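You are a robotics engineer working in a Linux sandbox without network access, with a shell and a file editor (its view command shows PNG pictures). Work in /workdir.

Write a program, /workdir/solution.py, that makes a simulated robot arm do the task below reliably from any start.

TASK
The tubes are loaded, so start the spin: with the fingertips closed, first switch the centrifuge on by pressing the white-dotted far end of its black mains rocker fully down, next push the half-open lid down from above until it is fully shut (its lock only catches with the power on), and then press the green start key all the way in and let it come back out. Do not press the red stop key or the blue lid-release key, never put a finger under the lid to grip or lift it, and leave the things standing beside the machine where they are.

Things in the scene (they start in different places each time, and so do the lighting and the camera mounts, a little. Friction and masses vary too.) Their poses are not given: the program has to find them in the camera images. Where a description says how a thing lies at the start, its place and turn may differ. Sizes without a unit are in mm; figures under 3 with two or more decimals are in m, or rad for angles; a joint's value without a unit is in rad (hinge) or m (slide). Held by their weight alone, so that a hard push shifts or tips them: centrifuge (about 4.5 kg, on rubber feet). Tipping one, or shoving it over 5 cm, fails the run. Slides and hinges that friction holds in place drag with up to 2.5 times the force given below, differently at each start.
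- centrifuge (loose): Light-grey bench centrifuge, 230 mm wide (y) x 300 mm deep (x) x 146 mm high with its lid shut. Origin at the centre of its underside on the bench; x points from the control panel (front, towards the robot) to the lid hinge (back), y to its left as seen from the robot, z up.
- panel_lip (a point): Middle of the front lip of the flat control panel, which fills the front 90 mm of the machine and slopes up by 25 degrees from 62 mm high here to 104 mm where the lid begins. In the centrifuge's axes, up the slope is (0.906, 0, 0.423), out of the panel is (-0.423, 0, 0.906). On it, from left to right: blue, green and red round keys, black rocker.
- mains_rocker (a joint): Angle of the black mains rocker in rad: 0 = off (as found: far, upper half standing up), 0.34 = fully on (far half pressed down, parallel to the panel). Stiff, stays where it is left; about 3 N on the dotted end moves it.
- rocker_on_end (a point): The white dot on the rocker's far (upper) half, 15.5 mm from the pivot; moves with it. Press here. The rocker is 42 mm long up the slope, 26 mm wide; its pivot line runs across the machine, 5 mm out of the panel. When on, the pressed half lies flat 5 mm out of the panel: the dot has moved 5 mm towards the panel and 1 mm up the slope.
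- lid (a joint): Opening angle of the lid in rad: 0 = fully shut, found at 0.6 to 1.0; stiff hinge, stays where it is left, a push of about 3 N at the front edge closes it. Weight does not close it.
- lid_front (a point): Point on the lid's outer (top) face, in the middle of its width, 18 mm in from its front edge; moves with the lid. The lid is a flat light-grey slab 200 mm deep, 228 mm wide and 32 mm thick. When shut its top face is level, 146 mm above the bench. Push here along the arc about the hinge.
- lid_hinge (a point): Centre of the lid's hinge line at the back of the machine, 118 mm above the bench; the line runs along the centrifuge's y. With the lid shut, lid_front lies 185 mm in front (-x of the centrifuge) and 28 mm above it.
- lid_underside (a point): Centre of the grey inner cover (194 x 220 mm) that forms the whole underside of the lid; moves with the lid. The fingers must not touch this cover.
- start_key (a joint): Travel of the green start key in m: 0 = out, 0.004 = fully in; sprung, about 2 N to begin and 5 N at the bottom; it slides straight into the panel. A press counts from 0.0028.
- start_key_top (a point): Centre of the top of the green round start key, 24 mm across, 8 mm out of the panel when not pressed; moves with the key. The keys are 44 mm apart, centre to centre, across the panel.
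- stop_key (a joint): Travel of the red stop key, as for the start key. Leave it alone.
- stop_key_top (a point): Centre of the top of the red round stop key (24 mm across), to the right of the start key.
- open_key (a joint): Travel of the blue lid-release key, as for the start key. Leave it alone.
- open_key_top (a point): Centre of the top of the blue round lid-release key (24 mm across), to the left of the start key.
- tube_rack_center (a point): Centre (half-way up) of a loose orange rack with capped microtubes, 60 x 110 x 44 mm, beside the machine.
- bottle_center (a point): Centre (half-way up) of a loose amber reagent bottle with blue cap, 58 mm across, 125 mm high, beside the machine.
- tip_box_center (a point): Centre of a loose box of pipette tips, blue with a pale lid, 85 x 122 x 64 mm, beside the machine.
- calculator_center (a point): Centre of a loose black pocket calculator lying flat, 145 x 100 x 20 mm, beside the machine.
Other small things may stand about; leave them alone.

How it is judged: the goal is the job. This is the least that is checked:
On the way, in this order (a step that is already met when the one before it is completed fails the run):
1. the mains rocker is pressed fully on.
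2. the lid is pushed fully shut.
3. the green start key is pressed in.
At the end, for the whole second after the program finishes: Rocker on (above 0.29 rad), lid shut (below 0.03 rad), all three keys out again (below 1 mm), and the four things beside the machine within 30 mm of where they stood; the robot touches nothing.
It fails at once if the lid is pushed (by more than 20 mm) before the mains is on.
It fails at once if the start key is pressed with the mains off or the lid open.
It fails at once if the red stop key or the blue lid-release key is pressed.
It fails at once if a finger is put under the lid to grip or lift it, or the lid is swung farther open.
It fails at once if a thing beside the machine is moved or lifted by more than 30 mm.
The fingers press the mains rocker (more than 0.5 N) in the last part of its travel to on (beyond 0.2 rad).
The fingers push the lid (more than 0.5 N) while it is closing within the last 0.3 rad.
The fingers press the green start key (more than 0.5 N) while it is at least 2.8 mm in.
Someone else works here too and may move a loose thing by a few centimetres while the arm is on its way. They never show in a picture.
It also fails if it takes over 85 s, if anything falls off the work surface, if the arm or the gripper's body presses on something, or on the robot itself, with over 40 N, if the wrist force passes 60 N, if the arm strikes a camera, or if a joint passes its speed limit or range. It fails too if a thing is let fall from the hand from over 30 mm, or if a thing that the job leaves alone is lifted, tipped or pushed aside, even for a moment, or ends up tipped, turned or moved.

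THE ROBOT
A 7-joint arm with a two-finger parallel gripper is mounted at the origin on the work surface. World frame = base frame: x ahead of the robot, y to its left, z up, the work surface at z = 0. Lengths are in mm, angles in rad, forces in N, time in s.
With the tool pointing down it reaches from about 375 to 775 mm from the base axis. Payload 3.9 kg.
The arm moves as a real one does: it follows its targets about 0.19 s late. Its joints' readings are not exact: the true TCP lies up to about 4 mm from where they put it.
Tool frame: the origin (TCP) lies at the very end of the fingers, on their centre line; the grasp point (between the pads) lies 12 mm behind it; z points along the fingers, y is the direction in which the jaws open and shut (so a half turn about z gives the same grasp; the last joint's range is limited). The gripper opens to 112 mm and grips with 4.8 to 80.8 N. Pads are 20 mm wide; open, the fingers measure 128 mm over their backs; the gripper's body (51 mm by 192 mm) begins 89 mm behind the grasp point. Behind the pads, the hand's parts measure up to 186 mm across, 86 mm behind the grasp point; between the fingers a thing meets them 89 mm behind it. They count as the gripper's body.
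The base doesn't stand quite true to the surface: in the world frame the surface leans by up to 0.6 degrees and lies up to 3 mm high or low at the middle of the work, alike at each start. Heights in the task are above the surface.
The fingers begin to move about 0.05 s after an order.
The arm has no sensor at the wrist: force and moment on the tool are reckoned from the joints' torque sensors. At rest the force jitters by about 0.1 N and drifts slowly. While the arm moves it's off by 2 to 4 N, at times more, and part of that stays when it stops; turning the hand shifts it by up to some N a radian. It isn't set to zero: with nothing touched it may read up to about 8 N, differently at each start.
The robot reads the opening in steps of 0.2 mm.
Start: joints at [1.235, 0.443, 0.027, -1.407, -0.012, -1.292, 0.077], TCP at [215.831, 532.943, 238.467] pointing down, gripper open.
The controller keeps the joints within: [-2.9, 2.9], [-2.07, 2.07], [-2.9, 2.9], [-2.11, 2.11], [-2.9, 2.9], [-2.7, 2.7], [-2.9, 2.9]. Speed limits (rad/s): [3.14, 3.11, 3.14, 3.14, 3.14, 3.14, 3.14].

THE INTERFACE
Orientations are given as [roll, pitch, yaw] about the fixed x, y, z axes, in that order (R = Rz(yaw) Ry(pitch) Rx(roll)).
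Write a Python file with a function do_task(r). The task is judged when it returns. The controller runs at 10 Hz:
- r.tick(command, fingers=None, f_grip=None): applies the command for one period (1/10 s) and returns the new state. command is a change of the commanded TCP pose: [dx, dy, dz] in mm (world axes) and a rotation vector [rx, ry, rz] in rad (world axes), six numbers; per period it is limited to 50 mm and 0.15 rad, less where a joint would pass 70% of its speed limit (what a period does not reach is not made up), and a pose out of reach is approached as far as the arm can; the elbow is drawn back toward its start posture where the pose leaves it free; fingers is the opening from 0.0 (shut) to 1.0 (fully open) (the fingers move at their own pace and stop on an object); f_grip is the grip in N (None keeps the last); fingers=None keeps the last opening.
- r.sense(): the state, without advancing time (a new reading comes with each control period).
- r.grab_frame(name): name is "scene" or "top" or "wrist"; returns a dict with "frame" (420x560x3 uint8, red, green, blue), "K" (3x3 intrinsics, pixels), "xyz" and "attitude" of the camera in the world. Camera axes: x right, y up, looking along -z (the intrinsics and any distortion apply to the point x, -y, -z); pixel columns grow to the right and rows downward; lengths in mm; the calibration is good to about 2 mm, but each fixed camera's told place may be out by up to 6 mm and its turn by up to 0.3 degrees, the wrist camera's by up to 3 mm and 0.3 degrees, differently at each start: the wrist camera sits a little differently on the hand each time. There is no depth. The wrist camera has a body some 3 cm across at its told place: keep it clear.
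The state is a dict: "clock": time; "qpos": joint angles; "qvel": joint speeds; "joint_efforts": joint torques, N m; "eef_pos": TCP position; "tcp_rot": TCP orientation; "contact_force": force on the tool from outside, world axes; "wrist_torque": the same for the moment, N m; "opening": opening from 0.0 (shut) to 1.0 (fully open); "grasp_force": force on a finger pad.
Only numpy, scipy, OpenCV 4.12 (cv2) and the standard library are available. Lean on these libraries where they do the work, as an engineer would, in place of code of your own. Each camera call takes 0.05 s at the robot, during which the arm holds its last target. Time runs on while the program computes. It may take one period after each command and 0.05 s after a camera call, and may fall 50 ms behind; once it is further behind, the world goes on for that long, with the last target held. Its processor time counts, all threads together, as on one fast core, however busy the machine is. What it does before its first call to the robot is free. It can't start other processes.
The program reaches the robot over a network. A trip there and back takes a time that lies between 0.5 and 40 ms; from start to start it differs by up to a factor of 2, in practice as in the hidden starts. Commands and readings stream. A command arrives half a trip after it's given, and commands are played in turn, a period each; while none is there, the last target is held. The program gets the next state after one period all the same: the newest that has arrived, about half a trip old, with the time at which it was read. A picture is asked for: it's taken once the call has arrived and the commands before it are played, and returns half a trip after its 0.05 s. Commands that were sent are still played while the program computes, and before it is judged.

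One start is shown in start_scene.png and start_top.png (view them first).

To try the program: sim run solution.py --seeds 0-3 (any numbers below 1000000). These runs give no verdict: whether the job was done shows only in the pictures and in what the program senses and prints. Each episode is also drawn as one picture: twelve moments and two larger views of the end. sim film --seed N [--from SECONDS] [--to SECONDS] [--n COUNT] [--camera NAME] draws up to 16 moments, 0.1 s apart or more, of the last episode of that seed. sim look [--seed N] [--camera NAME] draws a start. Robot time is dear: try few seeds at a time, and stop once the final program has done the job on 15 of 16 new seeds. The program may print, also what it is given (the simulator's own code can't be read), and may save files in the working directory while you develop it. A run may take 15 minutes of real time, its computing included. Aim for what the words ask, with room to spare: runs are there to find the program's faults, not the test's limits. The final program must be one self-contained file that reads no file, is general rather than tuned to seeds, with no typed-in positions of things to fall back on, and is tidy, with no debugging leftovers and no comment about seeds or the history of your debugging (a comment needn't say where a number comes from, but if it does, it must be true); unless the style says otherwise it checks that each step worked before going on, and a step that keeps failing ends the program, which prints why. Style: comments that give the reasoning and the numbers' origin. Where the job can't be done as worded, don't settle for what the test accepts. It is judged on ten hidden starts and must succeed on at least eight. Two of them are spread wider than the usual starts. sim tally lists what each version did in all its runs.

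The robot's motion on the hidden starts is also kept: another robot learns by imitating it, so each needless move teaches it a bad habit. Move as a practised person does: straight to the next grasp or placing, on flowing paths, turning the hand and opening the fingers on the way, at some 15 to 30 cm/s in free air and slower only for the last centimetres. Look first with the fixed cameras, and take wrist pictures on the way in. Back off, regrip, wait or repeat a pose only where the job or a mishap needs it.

View /workdir/start_scene.png

View /workdir/start_top.png

```bash
cd /workdir; ls -la; sim --help; python3 -V; nproc
```

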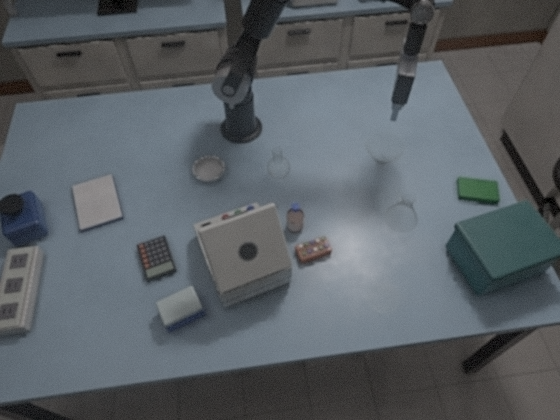

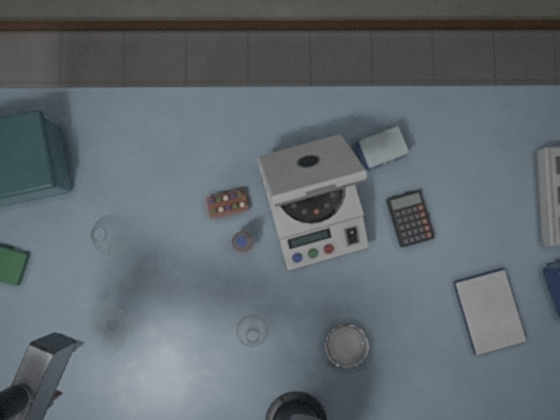

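```text
total 608
drwxr-xr-x  3 agent agent   4096 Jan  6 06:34 .
drwxr-xr-x 23 root  root    4096 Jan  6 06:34 ..
drwxr-xr-x  2 agent agent   4096 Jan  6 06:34 pics
-rw-r--r--  1 agent agent 321910 Jan  1  1970 start_scene.png
-rw-r--r--  1 agent agent 286295 Jan  1  1970 start_top.png
usage: sim [-h] {run,look,film,tally} ...

positional arguments:
  {run,look,film,tally}

options:
  -h, --help            show this help message and exit
Python 3.13.15
4
```

```bash
cd /workdir; for c in run look film tally; do sim $c --help; done; ls pics; sim tally; sim look --seed 1; sim look --seed 2 --camera top; python3 -c "import cv2,scipy,numpy;print(cv2.__version__,scipy.__version__,numpy.__version__)"; pip list 2>/dev/null
```

```text
usage: sim run [-h] [--seeds SEEDS] [--film] program

positional arguments:
  program

options:
  -h, --help     show this help message and exit
  --seeds SEEDS
  --film
usage: sim look [-h] [--seed SEED] [--camera CAMERA]

options:
  -h, --help       show this help message and exit
  --seed SEED
  --camera CAMERA
usage: sim film [-h] [--seed SEED] [--from START] [--to STOP] [--n N]
                [--camera CAMERA]

options:
  -h, --help       show this help message and exit
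  --seed SEED
  --from START
  --to STOP
  --n N
  --camera CAMERA
usage: sim tally [-h] [program]

positional arguments:
  program

options:
  -h, --help  show this help message and exit
no runs yet
picture: /workdir/pics/look_1.png
picture: /workdir/pics/look_2.png
4.12.0 1.16.1 2.3.5
```

```bash
cd /workdir; mkdir -p data; cat > grab.py <<'E'
import numpy as np, pickle, time, os
def do_task(r):
    s=r.sense(); out={'s':s}
    for n in ('top','scene','wrist'):
        out[n]=r.grab_frame(n)
    out['top2']=r.grab_frame('top')
    print(s); print({n:{k:v for k,v in out[n].items() if k!='frame'} for n in ('top','scene','wrist')})
    pickle.dump(out,open('/workdir/data/g_%d.pkl'%time.time_ns(),'wb'))
E
time sim run grab.py --seeds 0-7; ls data pics
```

View /workdir/pics/look_1.png

```text
seed 0: ran (1.63 s)
  peaks (forces smoothed over 0.04 s; joint_speed as a share of its limit): {'wrist_N': 0.14, 'joint_speed': 0.0}
  printed:
    {'clock': 0.0, 'qpos': array([ 1.23488697,  0.44351955,  0.0275262 , -1.40801198, -0.01209856,
           -1.29164418,  0.07703587]), 'qvel': array([-3.27931023e-03, -1.34856512e-03, -2.67997087e-03, -4.97648591e-05,
            1.57687579e-03,  5.06783714e-03,  4.09768484e-04]), 'joint_efforts': array([  0.5807481 , -34.43949498,  -1.09987165,  17.84485971,
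            -0.3539744 ,  -0.60018121,  -0.09293285]), 'eef_pos': array([215.62980199, 532.63633292, 237.83683372]), 'tcp_rot': array([-3.14151679e+00,  1.42618666e-03,  1.18606567e+00]), 'contact_force': array([ 1.84273916,  1.50369579, -2.38868166]), 'wrist_torque': array([ 0.18338216, -0.40602251, -0.11484932]), 'grasp_force': 0.0, 'opening': 1.0000089206066012}
    {'top': {'K': array([[473.28163501,   0.        , 273.20361751],
           [  0.        , 473.28163501, 209.83597505],
           [  0.        ,   0.        ,   1.        ]]), 'xyz': array([ 489.9995269 ,   53.0893075 , 1318.23144703]), 'attitude': array([ 0.07694006,  0.00379946, -1.57815061])}, 'scene': {'K': array([[440.08065202,   0.        , 278.71460386],
           [  0.        , 440.08065202, 215.92768379],
           [  0.        ,   0.        ,   1.        ]]), 'xyz': array([1300.9010048 ,  -21.85398384, 1329.01218858]), 'attitude': array([ 0.573329  , -0.01046227,  1.45826683])}, 'wrist': {'K': array([[470.8774631 ,   0.        , 279.37334255],
           [  0.        , 470.8774631 , 215.33023289],
           [  0.        ,   0.        ,   1.        ]]), 'xyz': array([264.06327024, 602.4778416 , 427.46267691]), 'attitude': array([-0.27099239,  0.00127154, -0.38491506])}}
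seed 1: ran (1.65 s)
  peaks (forces smoothed over 0.04 s; joint_speed as a share of its limit): {'wrist_N': 0.14, 'joint_speed': 0.0}
  printed:
    {'clock': 0.0, 'qpos': array([ 1.23490991,  0.44354057,  0.02749421, -1.40803481, -0.01209208,
           -1.29158351,  0.07699053]), 'qvel': array([-0.00280394, -0.0001413 ,  0.00352213,  0.00276249,  0.00198494,
            0.00260031,  0.0013411 ]), 'joint_efforts': array([  0.38773317, -33.0196373 ,  -0.94697419,  18.85112926,
            -0.7497778 ,   0.51293695,  -0.11256248]), 'eef_pos': array([215.63353077, 532.64299687, 237.81740539]), 'tcp_rot': array([-3.14152227e+00,  1.40926703e-03,  1.18610350e+00]), 'contact_force': array([-0.3391367 , -2.88661806, -0.65515998]), 'wrist_torque': array([-0.11332194,  0.03592689, -0.12897192]), 'grasp_force': 0.0, 'opening': 1.0000089206066012}
    {'top': {'K': array([[473.28163501,   0.        , 273.20361751],
           [  0.        , 473.28163501, 209.83597505],
           [  0.        ,   0.        ,   1.        ]]), 'xyz': array([ 472.58076103,   63.53689027, 1339.42513619]), 'attitude': array([ 0.086572  ,  0.00839405, -1.59094234])}, 'scene': {'K': array([[440.08065202,   0.        , 278.71460386],
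           [  0.        , 440.08065202, 215.92768379],
           [  0.        ,   0.        ,   1.        ]]), 'xyz': array([1303.53564837,  -43.04035362, 1290.50041647]), 'attitude': array([ 0.58822161, -0.01189578,  1.4202183 ])}, 'wrist': {'K': array([[470.8774631 ,   0.        , 279.37334255],
           [  0.        , 470.8774631 , 215.33023289],
           [  0.        ,   0.        ,   1.        ]]), 'xyz': array([264.06030867, 602.47954698, 427.46460447]), 'attitude': array([-0.27099206,  0.00127164, -0.3849148 ])}}
seed 2: ran (1.61 s)
  peaks (forces smoothed over 0.04 s; joint_speed as a share of its limit): {'wrist_N': 0.14, 'joint_speed': 0.0}
  printed:
    {'clock': 0.0, 'qpos': array([ 1.23494078,  0.44354135,  0.02750896, -1.40801412, -0.01211703,
           -1.29156511,  0.07700582]), 'qvel': array([ 0.00199793,  0.00115572,  0.00196041, -0.00241969,  0.00158364,
            0.0009416 ,  0.00033623]), 'joint_efforts': array([-2.92966765e-01, -3.44034662e+01, -1.88311454e+00,  1.86208229e+01,
           -1.02976001e+00, -5.87261706e-02, -2.44156401e-03]), 'eef_pos': array([215.62315847, 532.66644922, 237.82507867]), 'tcp_rot': array([-3.14153698e+00,  1.36953466e-03,  1.18613906e+00]), 'contact_force': array([-0.15599773,  0.09472619, -2.43661118]), 'wrist_torque': array([ 0.08583883,  0.16201405, -0.00167519]), 'grasp_force': 0.0, 'opening': 1.0000089206066012}
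    {'top': {'K': array([[473.28163501,   0.        , 273.20361751],
           [  0.        , 473.28163501, 209.83597505],
           [  0.        ,   0.        ,   1.        ]]), 'xyz': array([ 484.03219433,   80.46063498, 1344.78748532]), 'attitude': array([ 0.08192937, -0.01996373, -1.55611819])}, 'scene': {'K': array([[440.08065202,   0.        , 278.71460386],
           [  0.        , 440.08065202, 215.92768379],
           [  0.        ,   0.        ,   1.        ]]), 'xyz': array([1320.15046097,  -15.6127601 , 1314.7384842 ]), 'attitude': array([0.576467  , 0.00512848, 1.46068729])}, 'wrist': {'K': array([[470.8774631 ,   0.        , 279.37334255],
           [  0.        , 470.8774631 , 215.33023289],
           [  0.        ,   0.        ,   1.        ]]), 'xyz': array([264.05549604, 602.47737935, 427.46677618]), 'attitude': array([-0.27099237,  0.00127165, -0.38491476])}}
seed 3: ran (1.64 s)
  peaks (forces smoothed over 0.04 s; joint_speed as a share of its limit): {'wrist_N': 0.14, 'joint_speed': 0.0}
  printed:
    {'clock': 0.0, 'qpos': array([ 1.23491853,  0.44353723,  0.02748605, -1.40801672, -0.01206121,
           -1.2915956 ,  0.07701305]), 'qvel': array([ 3.01060005e-04,  1.79730649e-03, -6.29247030e-04, -1.66280565e-03,
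            8.69320606e-06, -1.84518137e-03, -8.76962907e-05]), 'joint_efforts': array([ 2.55356151e-01, -3.19355537e+01, -1.24713266e+00,  1.65243463e+01,
           -4.47179317e-01, -3.42756926e-01,  6.77154258e-03]), 'eef_pos': array([215.62411165, 532.64940963, 237.82504044]), 'tcp_rot': array([-3.14149566e+00,  1.40205830e-03,  1.18607352e+00]), 'contact_force': array([1.15153792, 0.95812376, 1.98801099]), 'wrist_torque': array([ 0.12607022, -0.12375487, -0.02079765]), 'grasp_force': 0.0, 'opening': 1.0000089206066012}
    {'top': {'K': array([[473.28163501,   0.        , 273.20361751],
           [  0.        , 473.28163501, 209.83597505],
           [  0.        ,   0.        ,   1.        ]]), 'xyz': array([ 497.06535643,   63.65745104, 1345.5446195 ]), 'attitude': array([ 0.05220704,  0.01481841, -1.54743868])}, 'scene': {'K': array([[440.08065202,   0.        , 278.71460386],
           [  0.        , 440.08065202, 215.92768379],
           [  0.        ,   0.        ,   1.        ]]), 'xyz': array([1319.379376  ,  -31.060774  , 1315.92521414]), 'attitude': array([ 5.76030001e-01, -6.84039597e-04,  1.45303644e+00])}, 'wrist': {'K': array([[470.8774631 ,   0.        , 279.37334255],
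           [  0.        , 470.8774631 , 215.33023289],
           [  0.        ,   0.        ,   1.        ]]), 'xyz': array([264.06122876, 602.47842396, 427.46389333]), 'attitude': array([-0.27099206,  0.00127164, -0.3849148 ])}}
seed 4: ran (1.64 s)
  peaks (forces smoothed over 0.04 s; joint_speed as a share of its limit): {'wrist_N': 0.14, 'joint_speed': 0.0}
  printed:
    {'clock': 0.0, 'qpos': array([ 1.23491531,  0.44354153,  0.02750248, -1.40799833, -0.0120873 ,
           -1.29159716,  0.07696328]), 'qvel': array([-9.68415541e-04, -1.44582786e-03, -1.48013037e-03,  7.16910724e-04,
            1.25546946e-03, -5.18413648e-04, -9.61248863e-05]), 'joint_efforts': array([ -1.79014367, -33.35787964,  -2.9072103 ,  18.93856332,
            -1.84383325,   0.6604501 ,  -0.24764719]), 'eef_pos': array([215.62896986, 532.65803872, 237.82982203]), 'tcp_rot': array([-3.14151251e+00,  1.38798996e-03,  1.18614190e+00]), 'contact_force': array([-3.95775482, -1.20682015, -0.69374442]), 'wrist_torque': array([-0.1353923 ,  0.60417526, -0.23063033]), 'grasp_force': 0.0, 'opening': 1.0000089206066012}
    {'top': {'K': array([[473.28163501,   0.        , 273.20361751],
           [  0.        , 473.28163501, 209.83597505],
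           [  0.        ,   0.        ,   1.        ]]), 'xyz': array([ 473.65065849,   50.41418392, 1342.73204538]), 'attitude': array([ 0.09034915,  0.02084555, -1.55883568])}, 'scene': {'K': array([[440.08065202,   0.        , 278.71460386],
           [  0.        , 440.08065202, 215.92768379],
           [  0.        ,   0.        ,   1.        ]]), 'xyz': array([1316.94955533,   -5.97623266, 1315.72397276]), 'attitude': array([ 5.97319883e-01, -7.47616539e-05,  1.44901182e+00])}, 'wrist': {'K': array([[470.8774631 ,   0.        , 279.37334255],
           [  0.        , 470.8774631 , 215.33023289],
           [  0.        ,   0.        ,   1.        ]]), 'xyz': array([264.06052113, 602.4805977 , 427.46468381]), 'attitude': array([-0.27099206,  0.00127164, -0.3849148 ])}}
seed 5: ran (1.65 s)
  peaks (forces smoothed over 0.04 s; joint_speed as a share of its limit): {'wrist_N': 0.14, 'joint_speed': 0.0}
  printed:
    {'clock': 0.0, 'qpos': array([ 1.23492026,  0.44351721,  0.02749652, -1.4080517 , -0.01208294,
           -1.29162598,  0.07695633]), 'qvel': array([-0.00162299, -0.00288384,  0.00100081, -0.00010044,  0.0014416 ,
           -0.00396723, -0.00198089]), 'joint_efforts': array([ -0.39431851, -33.53260298,  -1.66799261,  18.74725621,
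            -0.63059656,   0.60632063,   0.29545064]), 'eef_pos': array([215.61728186, 532.62595643, 237.82404735]), 'tcp_rot': array([-3.14151584e+00,  1.44585020e-03,  1.18614783e+00]), 'contact_force': array([-0.50371369, -1.46017203, -0.59205965]), 'wrist_torque': array([-0.42278837,  0.03879216,  0.27139222]), 'grasp_force': 0.0, 'opening': 1.0000089206066012}
    {'top': {'K': array([[473.28163501,   0.        , 273.20361751],
           [  0.        , 473.28163501, 209.83597505],
           [  0.        ,   0.        ,   1.        ]]), 'xyz': array([ 482.49719207,   75.43277324, 1330.51603398]), 'attitude': array([ 0.07221894, -0.01162923, -1.58693347])}, 'scene': {'K': array([[440.08065202,   0.        , 278.71460386],
           [  0.        , 440.08065202, 215.92768379],
           [  0.        ,   0.        ,   1.        ]]), 'xyz': array([1307.17411999,  -33.97498047, 1314.78789829]), 'attitude': array([ 0.57376323, -0.01608932,  1.46324264])}, 'wrist': {'K': array([[470.8774631 ,   0.        , 279.37334255],
           [  0.        , 470.8774631 , 215.33023289],
           [  0.        ,   0.        ,   1.        ]]), 'xyz': array([264.05738091, 602.47649027, 427.46564871]), 'attitude': array([-0.27099206,  0.00127164, -0.3849148 ])}}
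seed 6: ran (1.66 s)
  peaks (forces smoothed over 0.04 s; joint_speed as a share of its limit): {'wrist_N': 0.14, 'joint_speed': 0.0}
  printed:
    {'clock': 0.0, 'qpos': array([ 1.23488491,  0.44351345,  0.02749569, -1.40802656, -0.01212466,
           -1.29156907,  0.07699601]), 'qvel': array([ 0.00018578, -0.00170031, -0.00102509,  0.00095736,  0.00067033,
           -0.00071702,  0.00021173]), 'joint_efforts': array([ -0.94249844, -33.01362132,  -2.44806459,  16.73559538,
            -0.83891585,  -0.72346255,   0.24195326]), 'eef_pos': array([215.65983073, 532.64447929, 237.83740872]), 'tcp_rot': array([-3.14154981e+00,  1.35717784e-03,  1.18608325e+00]), 'contact_force': array([0.05659087, 2.64787558, 0.12626089]), 'wrist_torque': array([ 0.37336432, -0.01783604,  0.23931684]), 'grasp_force': 0.0, 'opening': 1.0000089206066012}
    {'top': {'K': array([[473.28163501,   0.        , 273.20361751],
           [  0.        , 473.28163501, 209.83597505],
           [  0.        ,   0.        ,   1.        ]]), 'xyz': array([ 509.67321126,   49.42150655, 1332.65888182]), 'attitude': array([ 0.0607627 ,  0.00342791, -1.55807197])}, 'scene': {'K': array([[440.08065202,   0.        , 278.71460386],
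           [  0.        , 440.08065202, 215.92768379],
           [  0.        ,   0.        ,   1.        ]]), 'xyz': array([1302.53260379,  -27.60830972, 1321.51234017]), 'attitude': array([ 0.57483142, -0.0072477 ,  1.43610921])}, 'wrist': {'K': array([[470.8774631 ,   0.        , 279.37334255],
           [  0.        , 470.8774631 , 215.33023289],
           [  0.        ,   0.        ,   1.        ]]), 'xyz': array([264.06072965, 602.47962299, 427.46430264]), 'attitude': array([-0.27099211,  0.00127191, -0.38491463])}}
seed 7: ran (1.6 s)
  peaks (forces smoothed over 0.04 s; joint_speed as a share of its limit): {'wrist_N': 0.14, 'joint_speed': 0.0}
  printed:
    {'clock': 0.0, 'qpos': array([ 1.23489331,  0.44354232,  0.0274908 , -1.40806051, -0.01208711,
           -1.29161856,  0.07699481]), 'qvel': array([ 0.00011863,  0.0002831 ,  0.00267999, -0.00191281,  0.00120661,
            0.00140455, -0.00131347]), 'joint_efforts': array([ 6.01366458e-01, -3.29908765e+01, -8.85439780e-01,  1.83200732e+01,
           -4.72153170e-01,  3.30559398e-01,  1.25797981e-02]), 'eef_pos': array([215.63490111, 532.61599205, 237.80680675]), 'tcp_rot': array([-3.14152365e+00,  1.47187563e-03,  1.18607849e+00]), 'contact_force': array([ 0.68403757, -1.73837897, -0.04992632]), 'wrist_torque': array([-0.20768748, -0.07654855,  0.00076444]), 'grasp_force': 0.0, 'opening': 1.0000089206066012}
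    {'top': {'K': array([[473.28163501,   0.        , 273.20361751],
           [  0.        , 473.28163501, 209.83597505],
           [  0.        ,   0.        ,   1.        ]]), 'xyz': array([ 469.31094353,   54.20447989, 1323.39926791]), 'attitude': array([ 0.09000871,  0.02002115, -1.54103299])}, 'scene': {'K': array([[440.08065202,   0.        , 278.71460386],
           [  0.        , 440.08065202, 215.92768379],
           [  0.        ,   0.        ,   1.        ]]), 'xyz': array([1294.98860144,  -38.80405683, 1289.89960982]), 'attitude': array([0.57850885, 0.00928251, 1.42297347])}, 'wrist': {'K': array([[470.8774631 ,   0.        , 279.37334255],
           [  0.        , 470.8774631 , 215.33023289],
           [  0.        ,   0.        ,   1.        ]]), 'xyz': array([264.05906877, 602.48314555, 427.46578151]), 'attitude': array([-0.27099225,  0.00127167, -0.3849144 ])}}
8 run
data:
g_1799217305740974250.pkl
g_1799217305764768747.pkl
g_1799217306480455939.pkl
g_1799217306485063662.pkl
g_1799217309513537928.pkl
g_1799217309788621675.pkl
g_1799217310222999076.pkl
g_1799217310355126360.pkl

pics:
look_1.png
look_2.png

real	0m7.852s
user	0m0.019s
sys	0m0.008s
```

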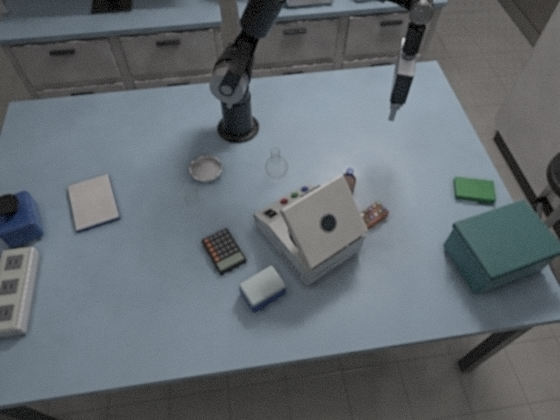

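```bash
cd /workdir; cat > m.py <<'E'
import pickle,glob,cv2,numpy as np
xs=[489.9995,472.5807,484.032,497.065,473.650,482.497,509.673,469.31]
import os
for f in glob.glob('data/g_*.pkl'):
    d=pickle.load(open(f,'rb')); i=int(np.argmin([abs(d['top']['xyz'][0]-x) for x in xs])); os.rename(f,f'data/s{i}.pkl')
D=[pickle.load(open(f'data/s{i}.pkl','rb')) for i in range(8)]
t=[cv2.resize(d['top']['frame'][100:320,190:410,::-1],None,fx=2.2,fy=2.2,interpolation=cv2.INTER_CUBIC) for d in D]
cv2.imwrite('pics/a.png',np.vstack([np.hstack(t[:4]),np.hstack(t[4:])]))
t=[d['top']['frame'][...,::-1] for d in D]
cv2.imwrite('pics/b.png',np.vstack([np.hstack(t[:3]),np.hstack(t[3:6]),np.hstack(t[6:]+[D[0]['wrist']['frame'][...,::-1]])]))
E
python3 m.py; ls pics/run
```

View /workdir/pics/a.png

View /workdir/pics/b.png

```text
ls: cannot access 'pics/run': No such file or directory
```

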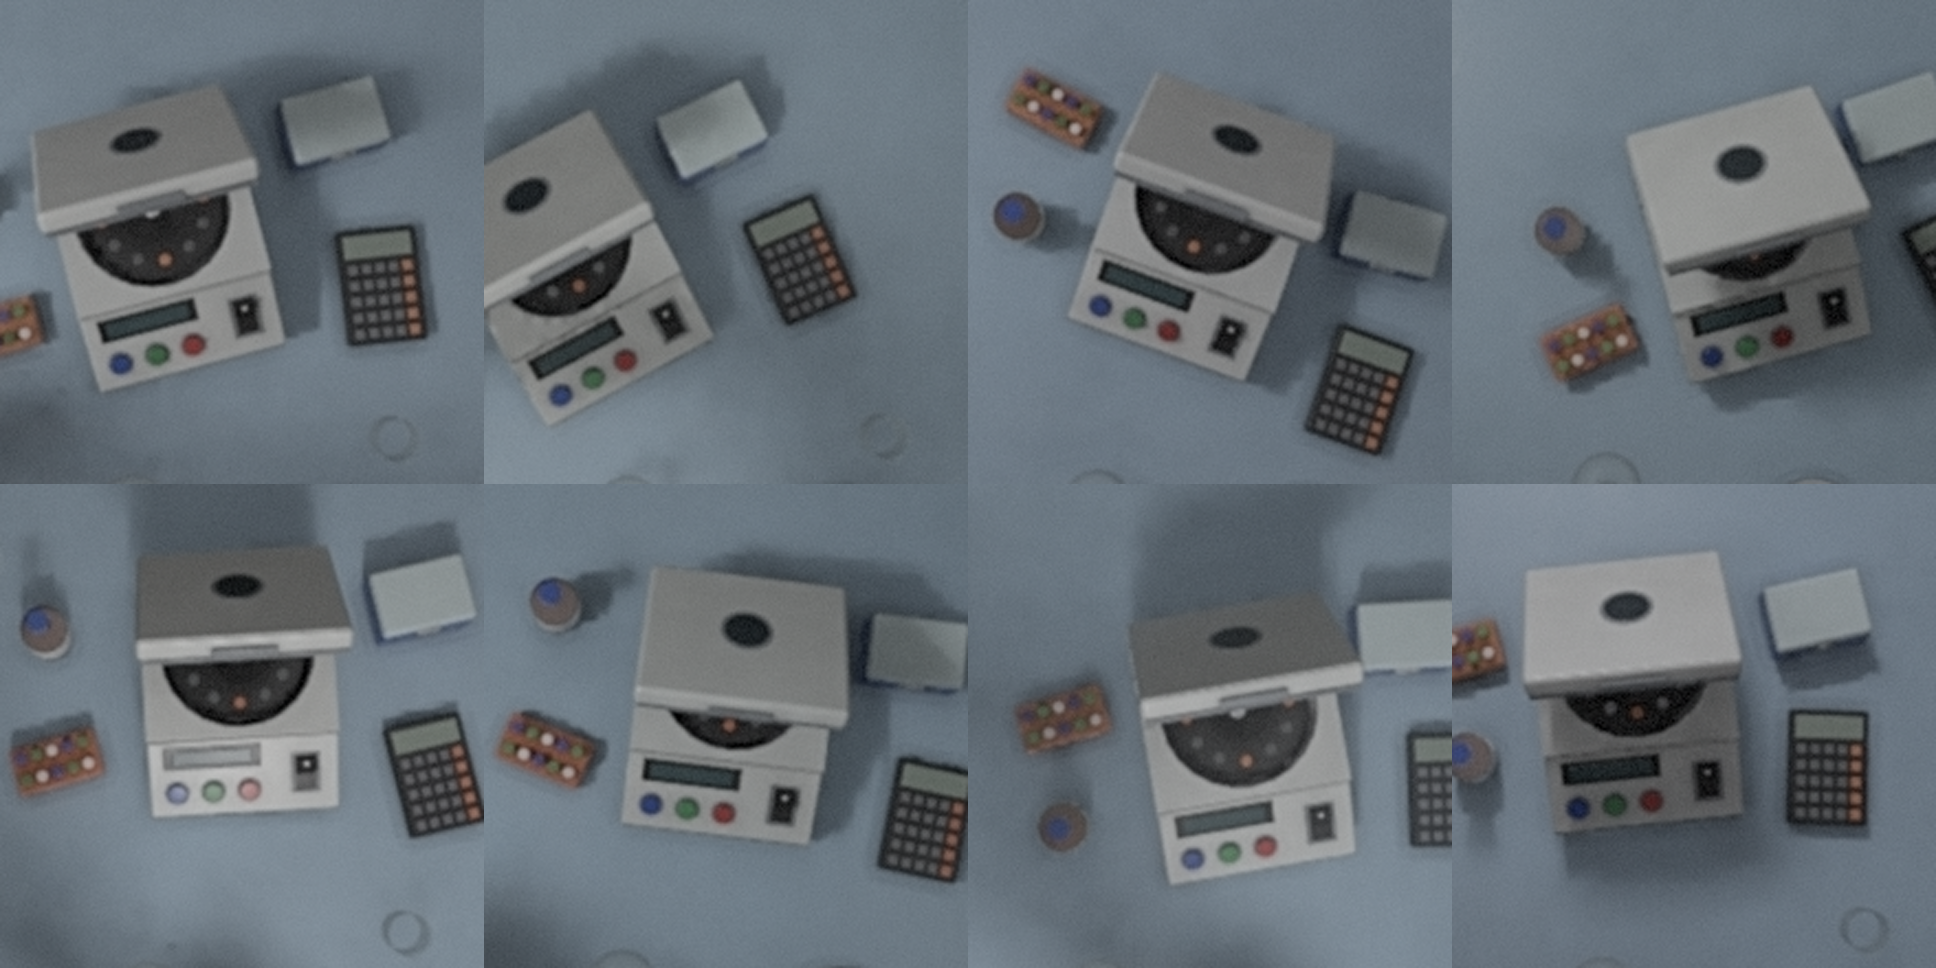

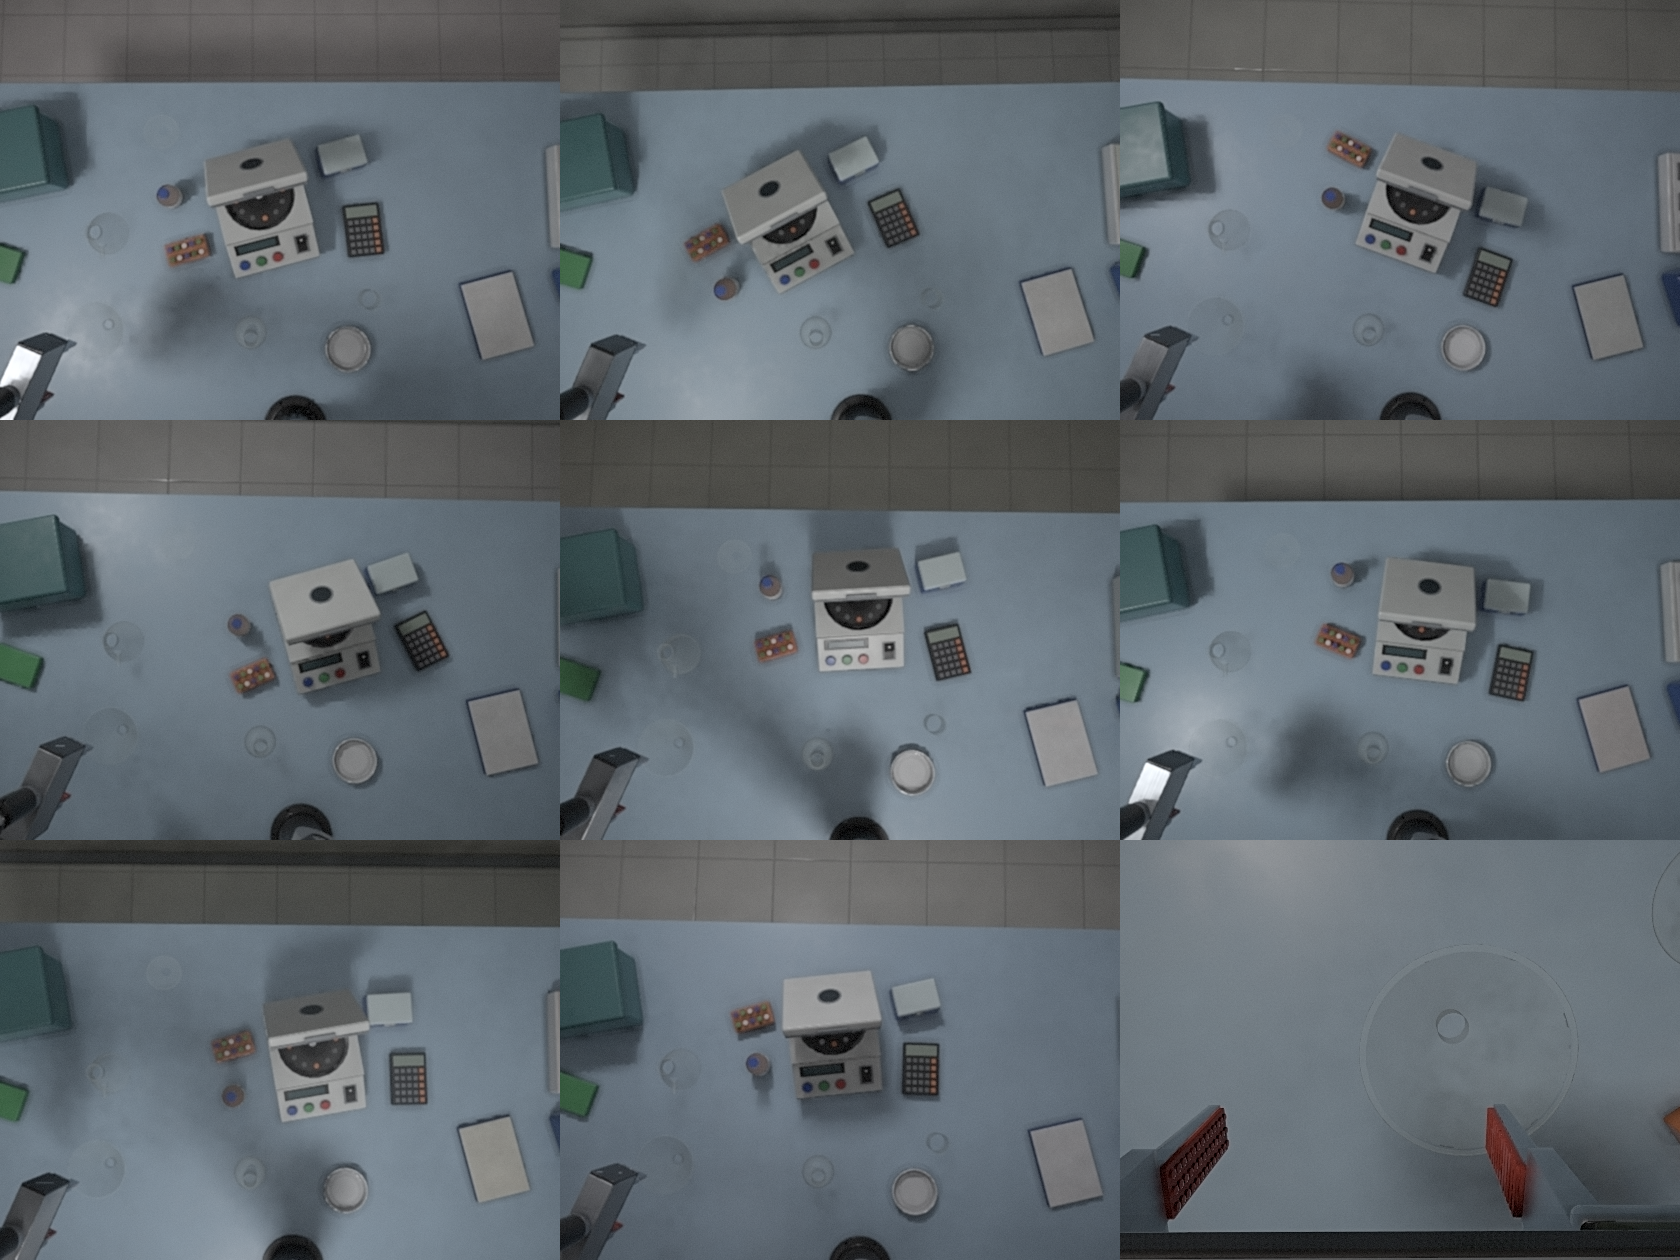

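```bash
cd /workdir; cat > base.py <<'E'
import numpy as np, cv2
from scipy.spatial.transform import Rotation as Rot
def camR(f): return Rot.from_euler('xyz',f['attitude']).as_matrix()@np.diag([1,-1,-1.])
def proj(f,P):
    q=(np.asarray(P)-f['xyz'])@camR(f)@f['K'].T
    return q[...,:2]/q[...,2:]
def back(f,uv,z):
    d=camR(f)@np.linalg.inv(f['K'])@np.r_[uv,1]
    return f['xyz']+d*(z-f['xyz'][2])/d[2]
def keys(f):
    im=np.log(f['frame'].astype(np.float32)+12)
    im=cv2.GaussianBlur(im,(0,0),2)-cv2.GaussianBlur(im,(0,0),7)
    R,G,B=im[...,0],im[...,1],im[...,2]
    ch=[B-(R+G)/2,G-(R+B)/2,R-(G+B)/2]
    g=ch[1]; pk=np.argwhere((g==cv2.dilate(g,np.ones((7,7))))&(g>0.015))
    best=(-1,)
    for v,u in pk:
        p=back(f,(u,v),78)
        for a in np.arange(-1.2,1.2,0.03):
            y=np.array([-np.sin(a),np.cos(a),0])*44
            b,r=np.round(proj(f,[p+y,p-y])).astype(int)
            if min(*b,*r)<0 or max(b[0],r[0])>559 or max(b[1],r[1])>419: continue
            s=np.array([ch[0][b[1],b[0]],g[v,u],ch[2][r[1],r[0]]]); s=np.prod(np.maximum(s,0))**(1/3)
            if s>best[0]: best=(s,p,a)
    return best
E
cat > ex1.py <<'E'
import sys; sys.path.insert(0,'/workdir')
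E
cat base.py > ex1.py; cat >> ex1.py <<'E'
import pickle,time
def do_task(r):
    log=[];pics=[]
    s=r.sense(); top=r.grab_frame('top'); sc=r.grab_frame('scene')
    _,p,a=keys(top); print(p,a)
    cp=s['eef_pos'].copy(); cR=Rot.from_euler('xyz',s['tcp_rot'])
    def go(P,R,n,shots=(),hold=5):
        nonlocal cp,cR,s
        p0=cp.copy(); R0=cR; rv=(R*R0.inv()).as_rotvec()
        for i in range(1,n+hold+1):
            u=min(i/n,1); u=u*u*(3-2*u)
            q=p0+(P-p0)*u; Q=Rot.from_rotvec(rv*u)*R0
            s=r.tick(np.r_[q-cp,(Q*cR.inv()).as_rotvec()],fingers=0.,f_grip=20); cp,cR=q,Q
            log.append((cp.copy(),cR.as_rotvec(),s))
            if i in shots or i==n+hold: pics.append((r.grab_frame('wrist'),s,r.sense()))
    Rz=Rot.from_euler('z',a); D=Rz*Rot.from_euler('x',np.pi)
    go(p+Rz.apply([0,-40,170]),D,28,(18,21,24,27))
    go(p+Rz.apply([0,-60,110]),D,8)
    go(p+Rz.apply([0,0,90]),Rz*Rot.from_euler('y',-0.12)*Rot.from_euler('x',np.pi),8)
    go(p+Rz.apply([0,-90,110]),Rz*Rot.from_euler('x',0.35)*Rot.from_euler('xz',[np.pi,-0.3]),10)
    go(p+Rz.apply([0,-40,260]),Rz*Rot.from_euler('y',-0.3)*Rot.from_euler('xz',[np.pi,0.3]),14)
    go(p+Rz.apply([150,0,280]),D,14)
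    top2=r.grab_frame('top')
    pickle.dump((top,sc,top2,log,pics),open('/workdir/data/ex1_%d.pkl'%top['xyz'][0],'wb'))
E
python3 -c "
from base import *; import pickle
for i in range(8): print(keys(pickle.load(open(f'data/s{i}.pkl','rb'))['top']))"; sim run ex1.py --seeds 0; ls data pics
```

```text
(np.float32(0.3042312), array([452.12031195,  89.89395522,  78.        ]), np.float64(0.2100000000000013))
(np.float32(0.2862997), array([419.02078356, 165.75952788,  78.        ]), np.float64(0.4500000000000015))
(np.float32(0.29249352), array([493.91926392,  77.21155362,  78.        ]), np.float64(-0.3599999999999992))
(np.float32(0.31309146), array([437.46992302, -54.30567913,  78.        ]), np.float64(0.24000000000000132))
(np.float32(0.09680168), array([507.53809276,  40.38695692,  78.        ]), np.float64(0.060000000000001164))
(np.float32(0.3007066), array([471.56002863,  37.82511944,  78.        ]), np.float64(-0.14999999999999902))
(np.float32(0.19479375), array([433.56135294, -41.5955304 ,  78.        ]), np.float64(0.18000000000000127))
(np.float32(0.30882627), array([484.97201503, 103.79963415,  78.        ]), np.float64(0.12000000000000122))
seed 0: ran (13.58 s)
  peaks (forces smoothed over 0.04 s; joint_speed as a share of its limit): {'wrist_N': 1.38, 'joint_speed': 0.26}
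  printed:
    [452.12031195  89.89395522  78.        ] 0.2100000000000013
seed 0 drawn, picture: /workdir/pics/film_9_0.png
1 run
data:
ex1_489.pkl
s0.pkl
s1.pkl
s2.pkl
s3.pkl
s4.pkl
s5.pkl
s6.pkl
s7.pkl

pics:
a.png
b.png
film_9_0.png
look_1.png
look_2.png
```

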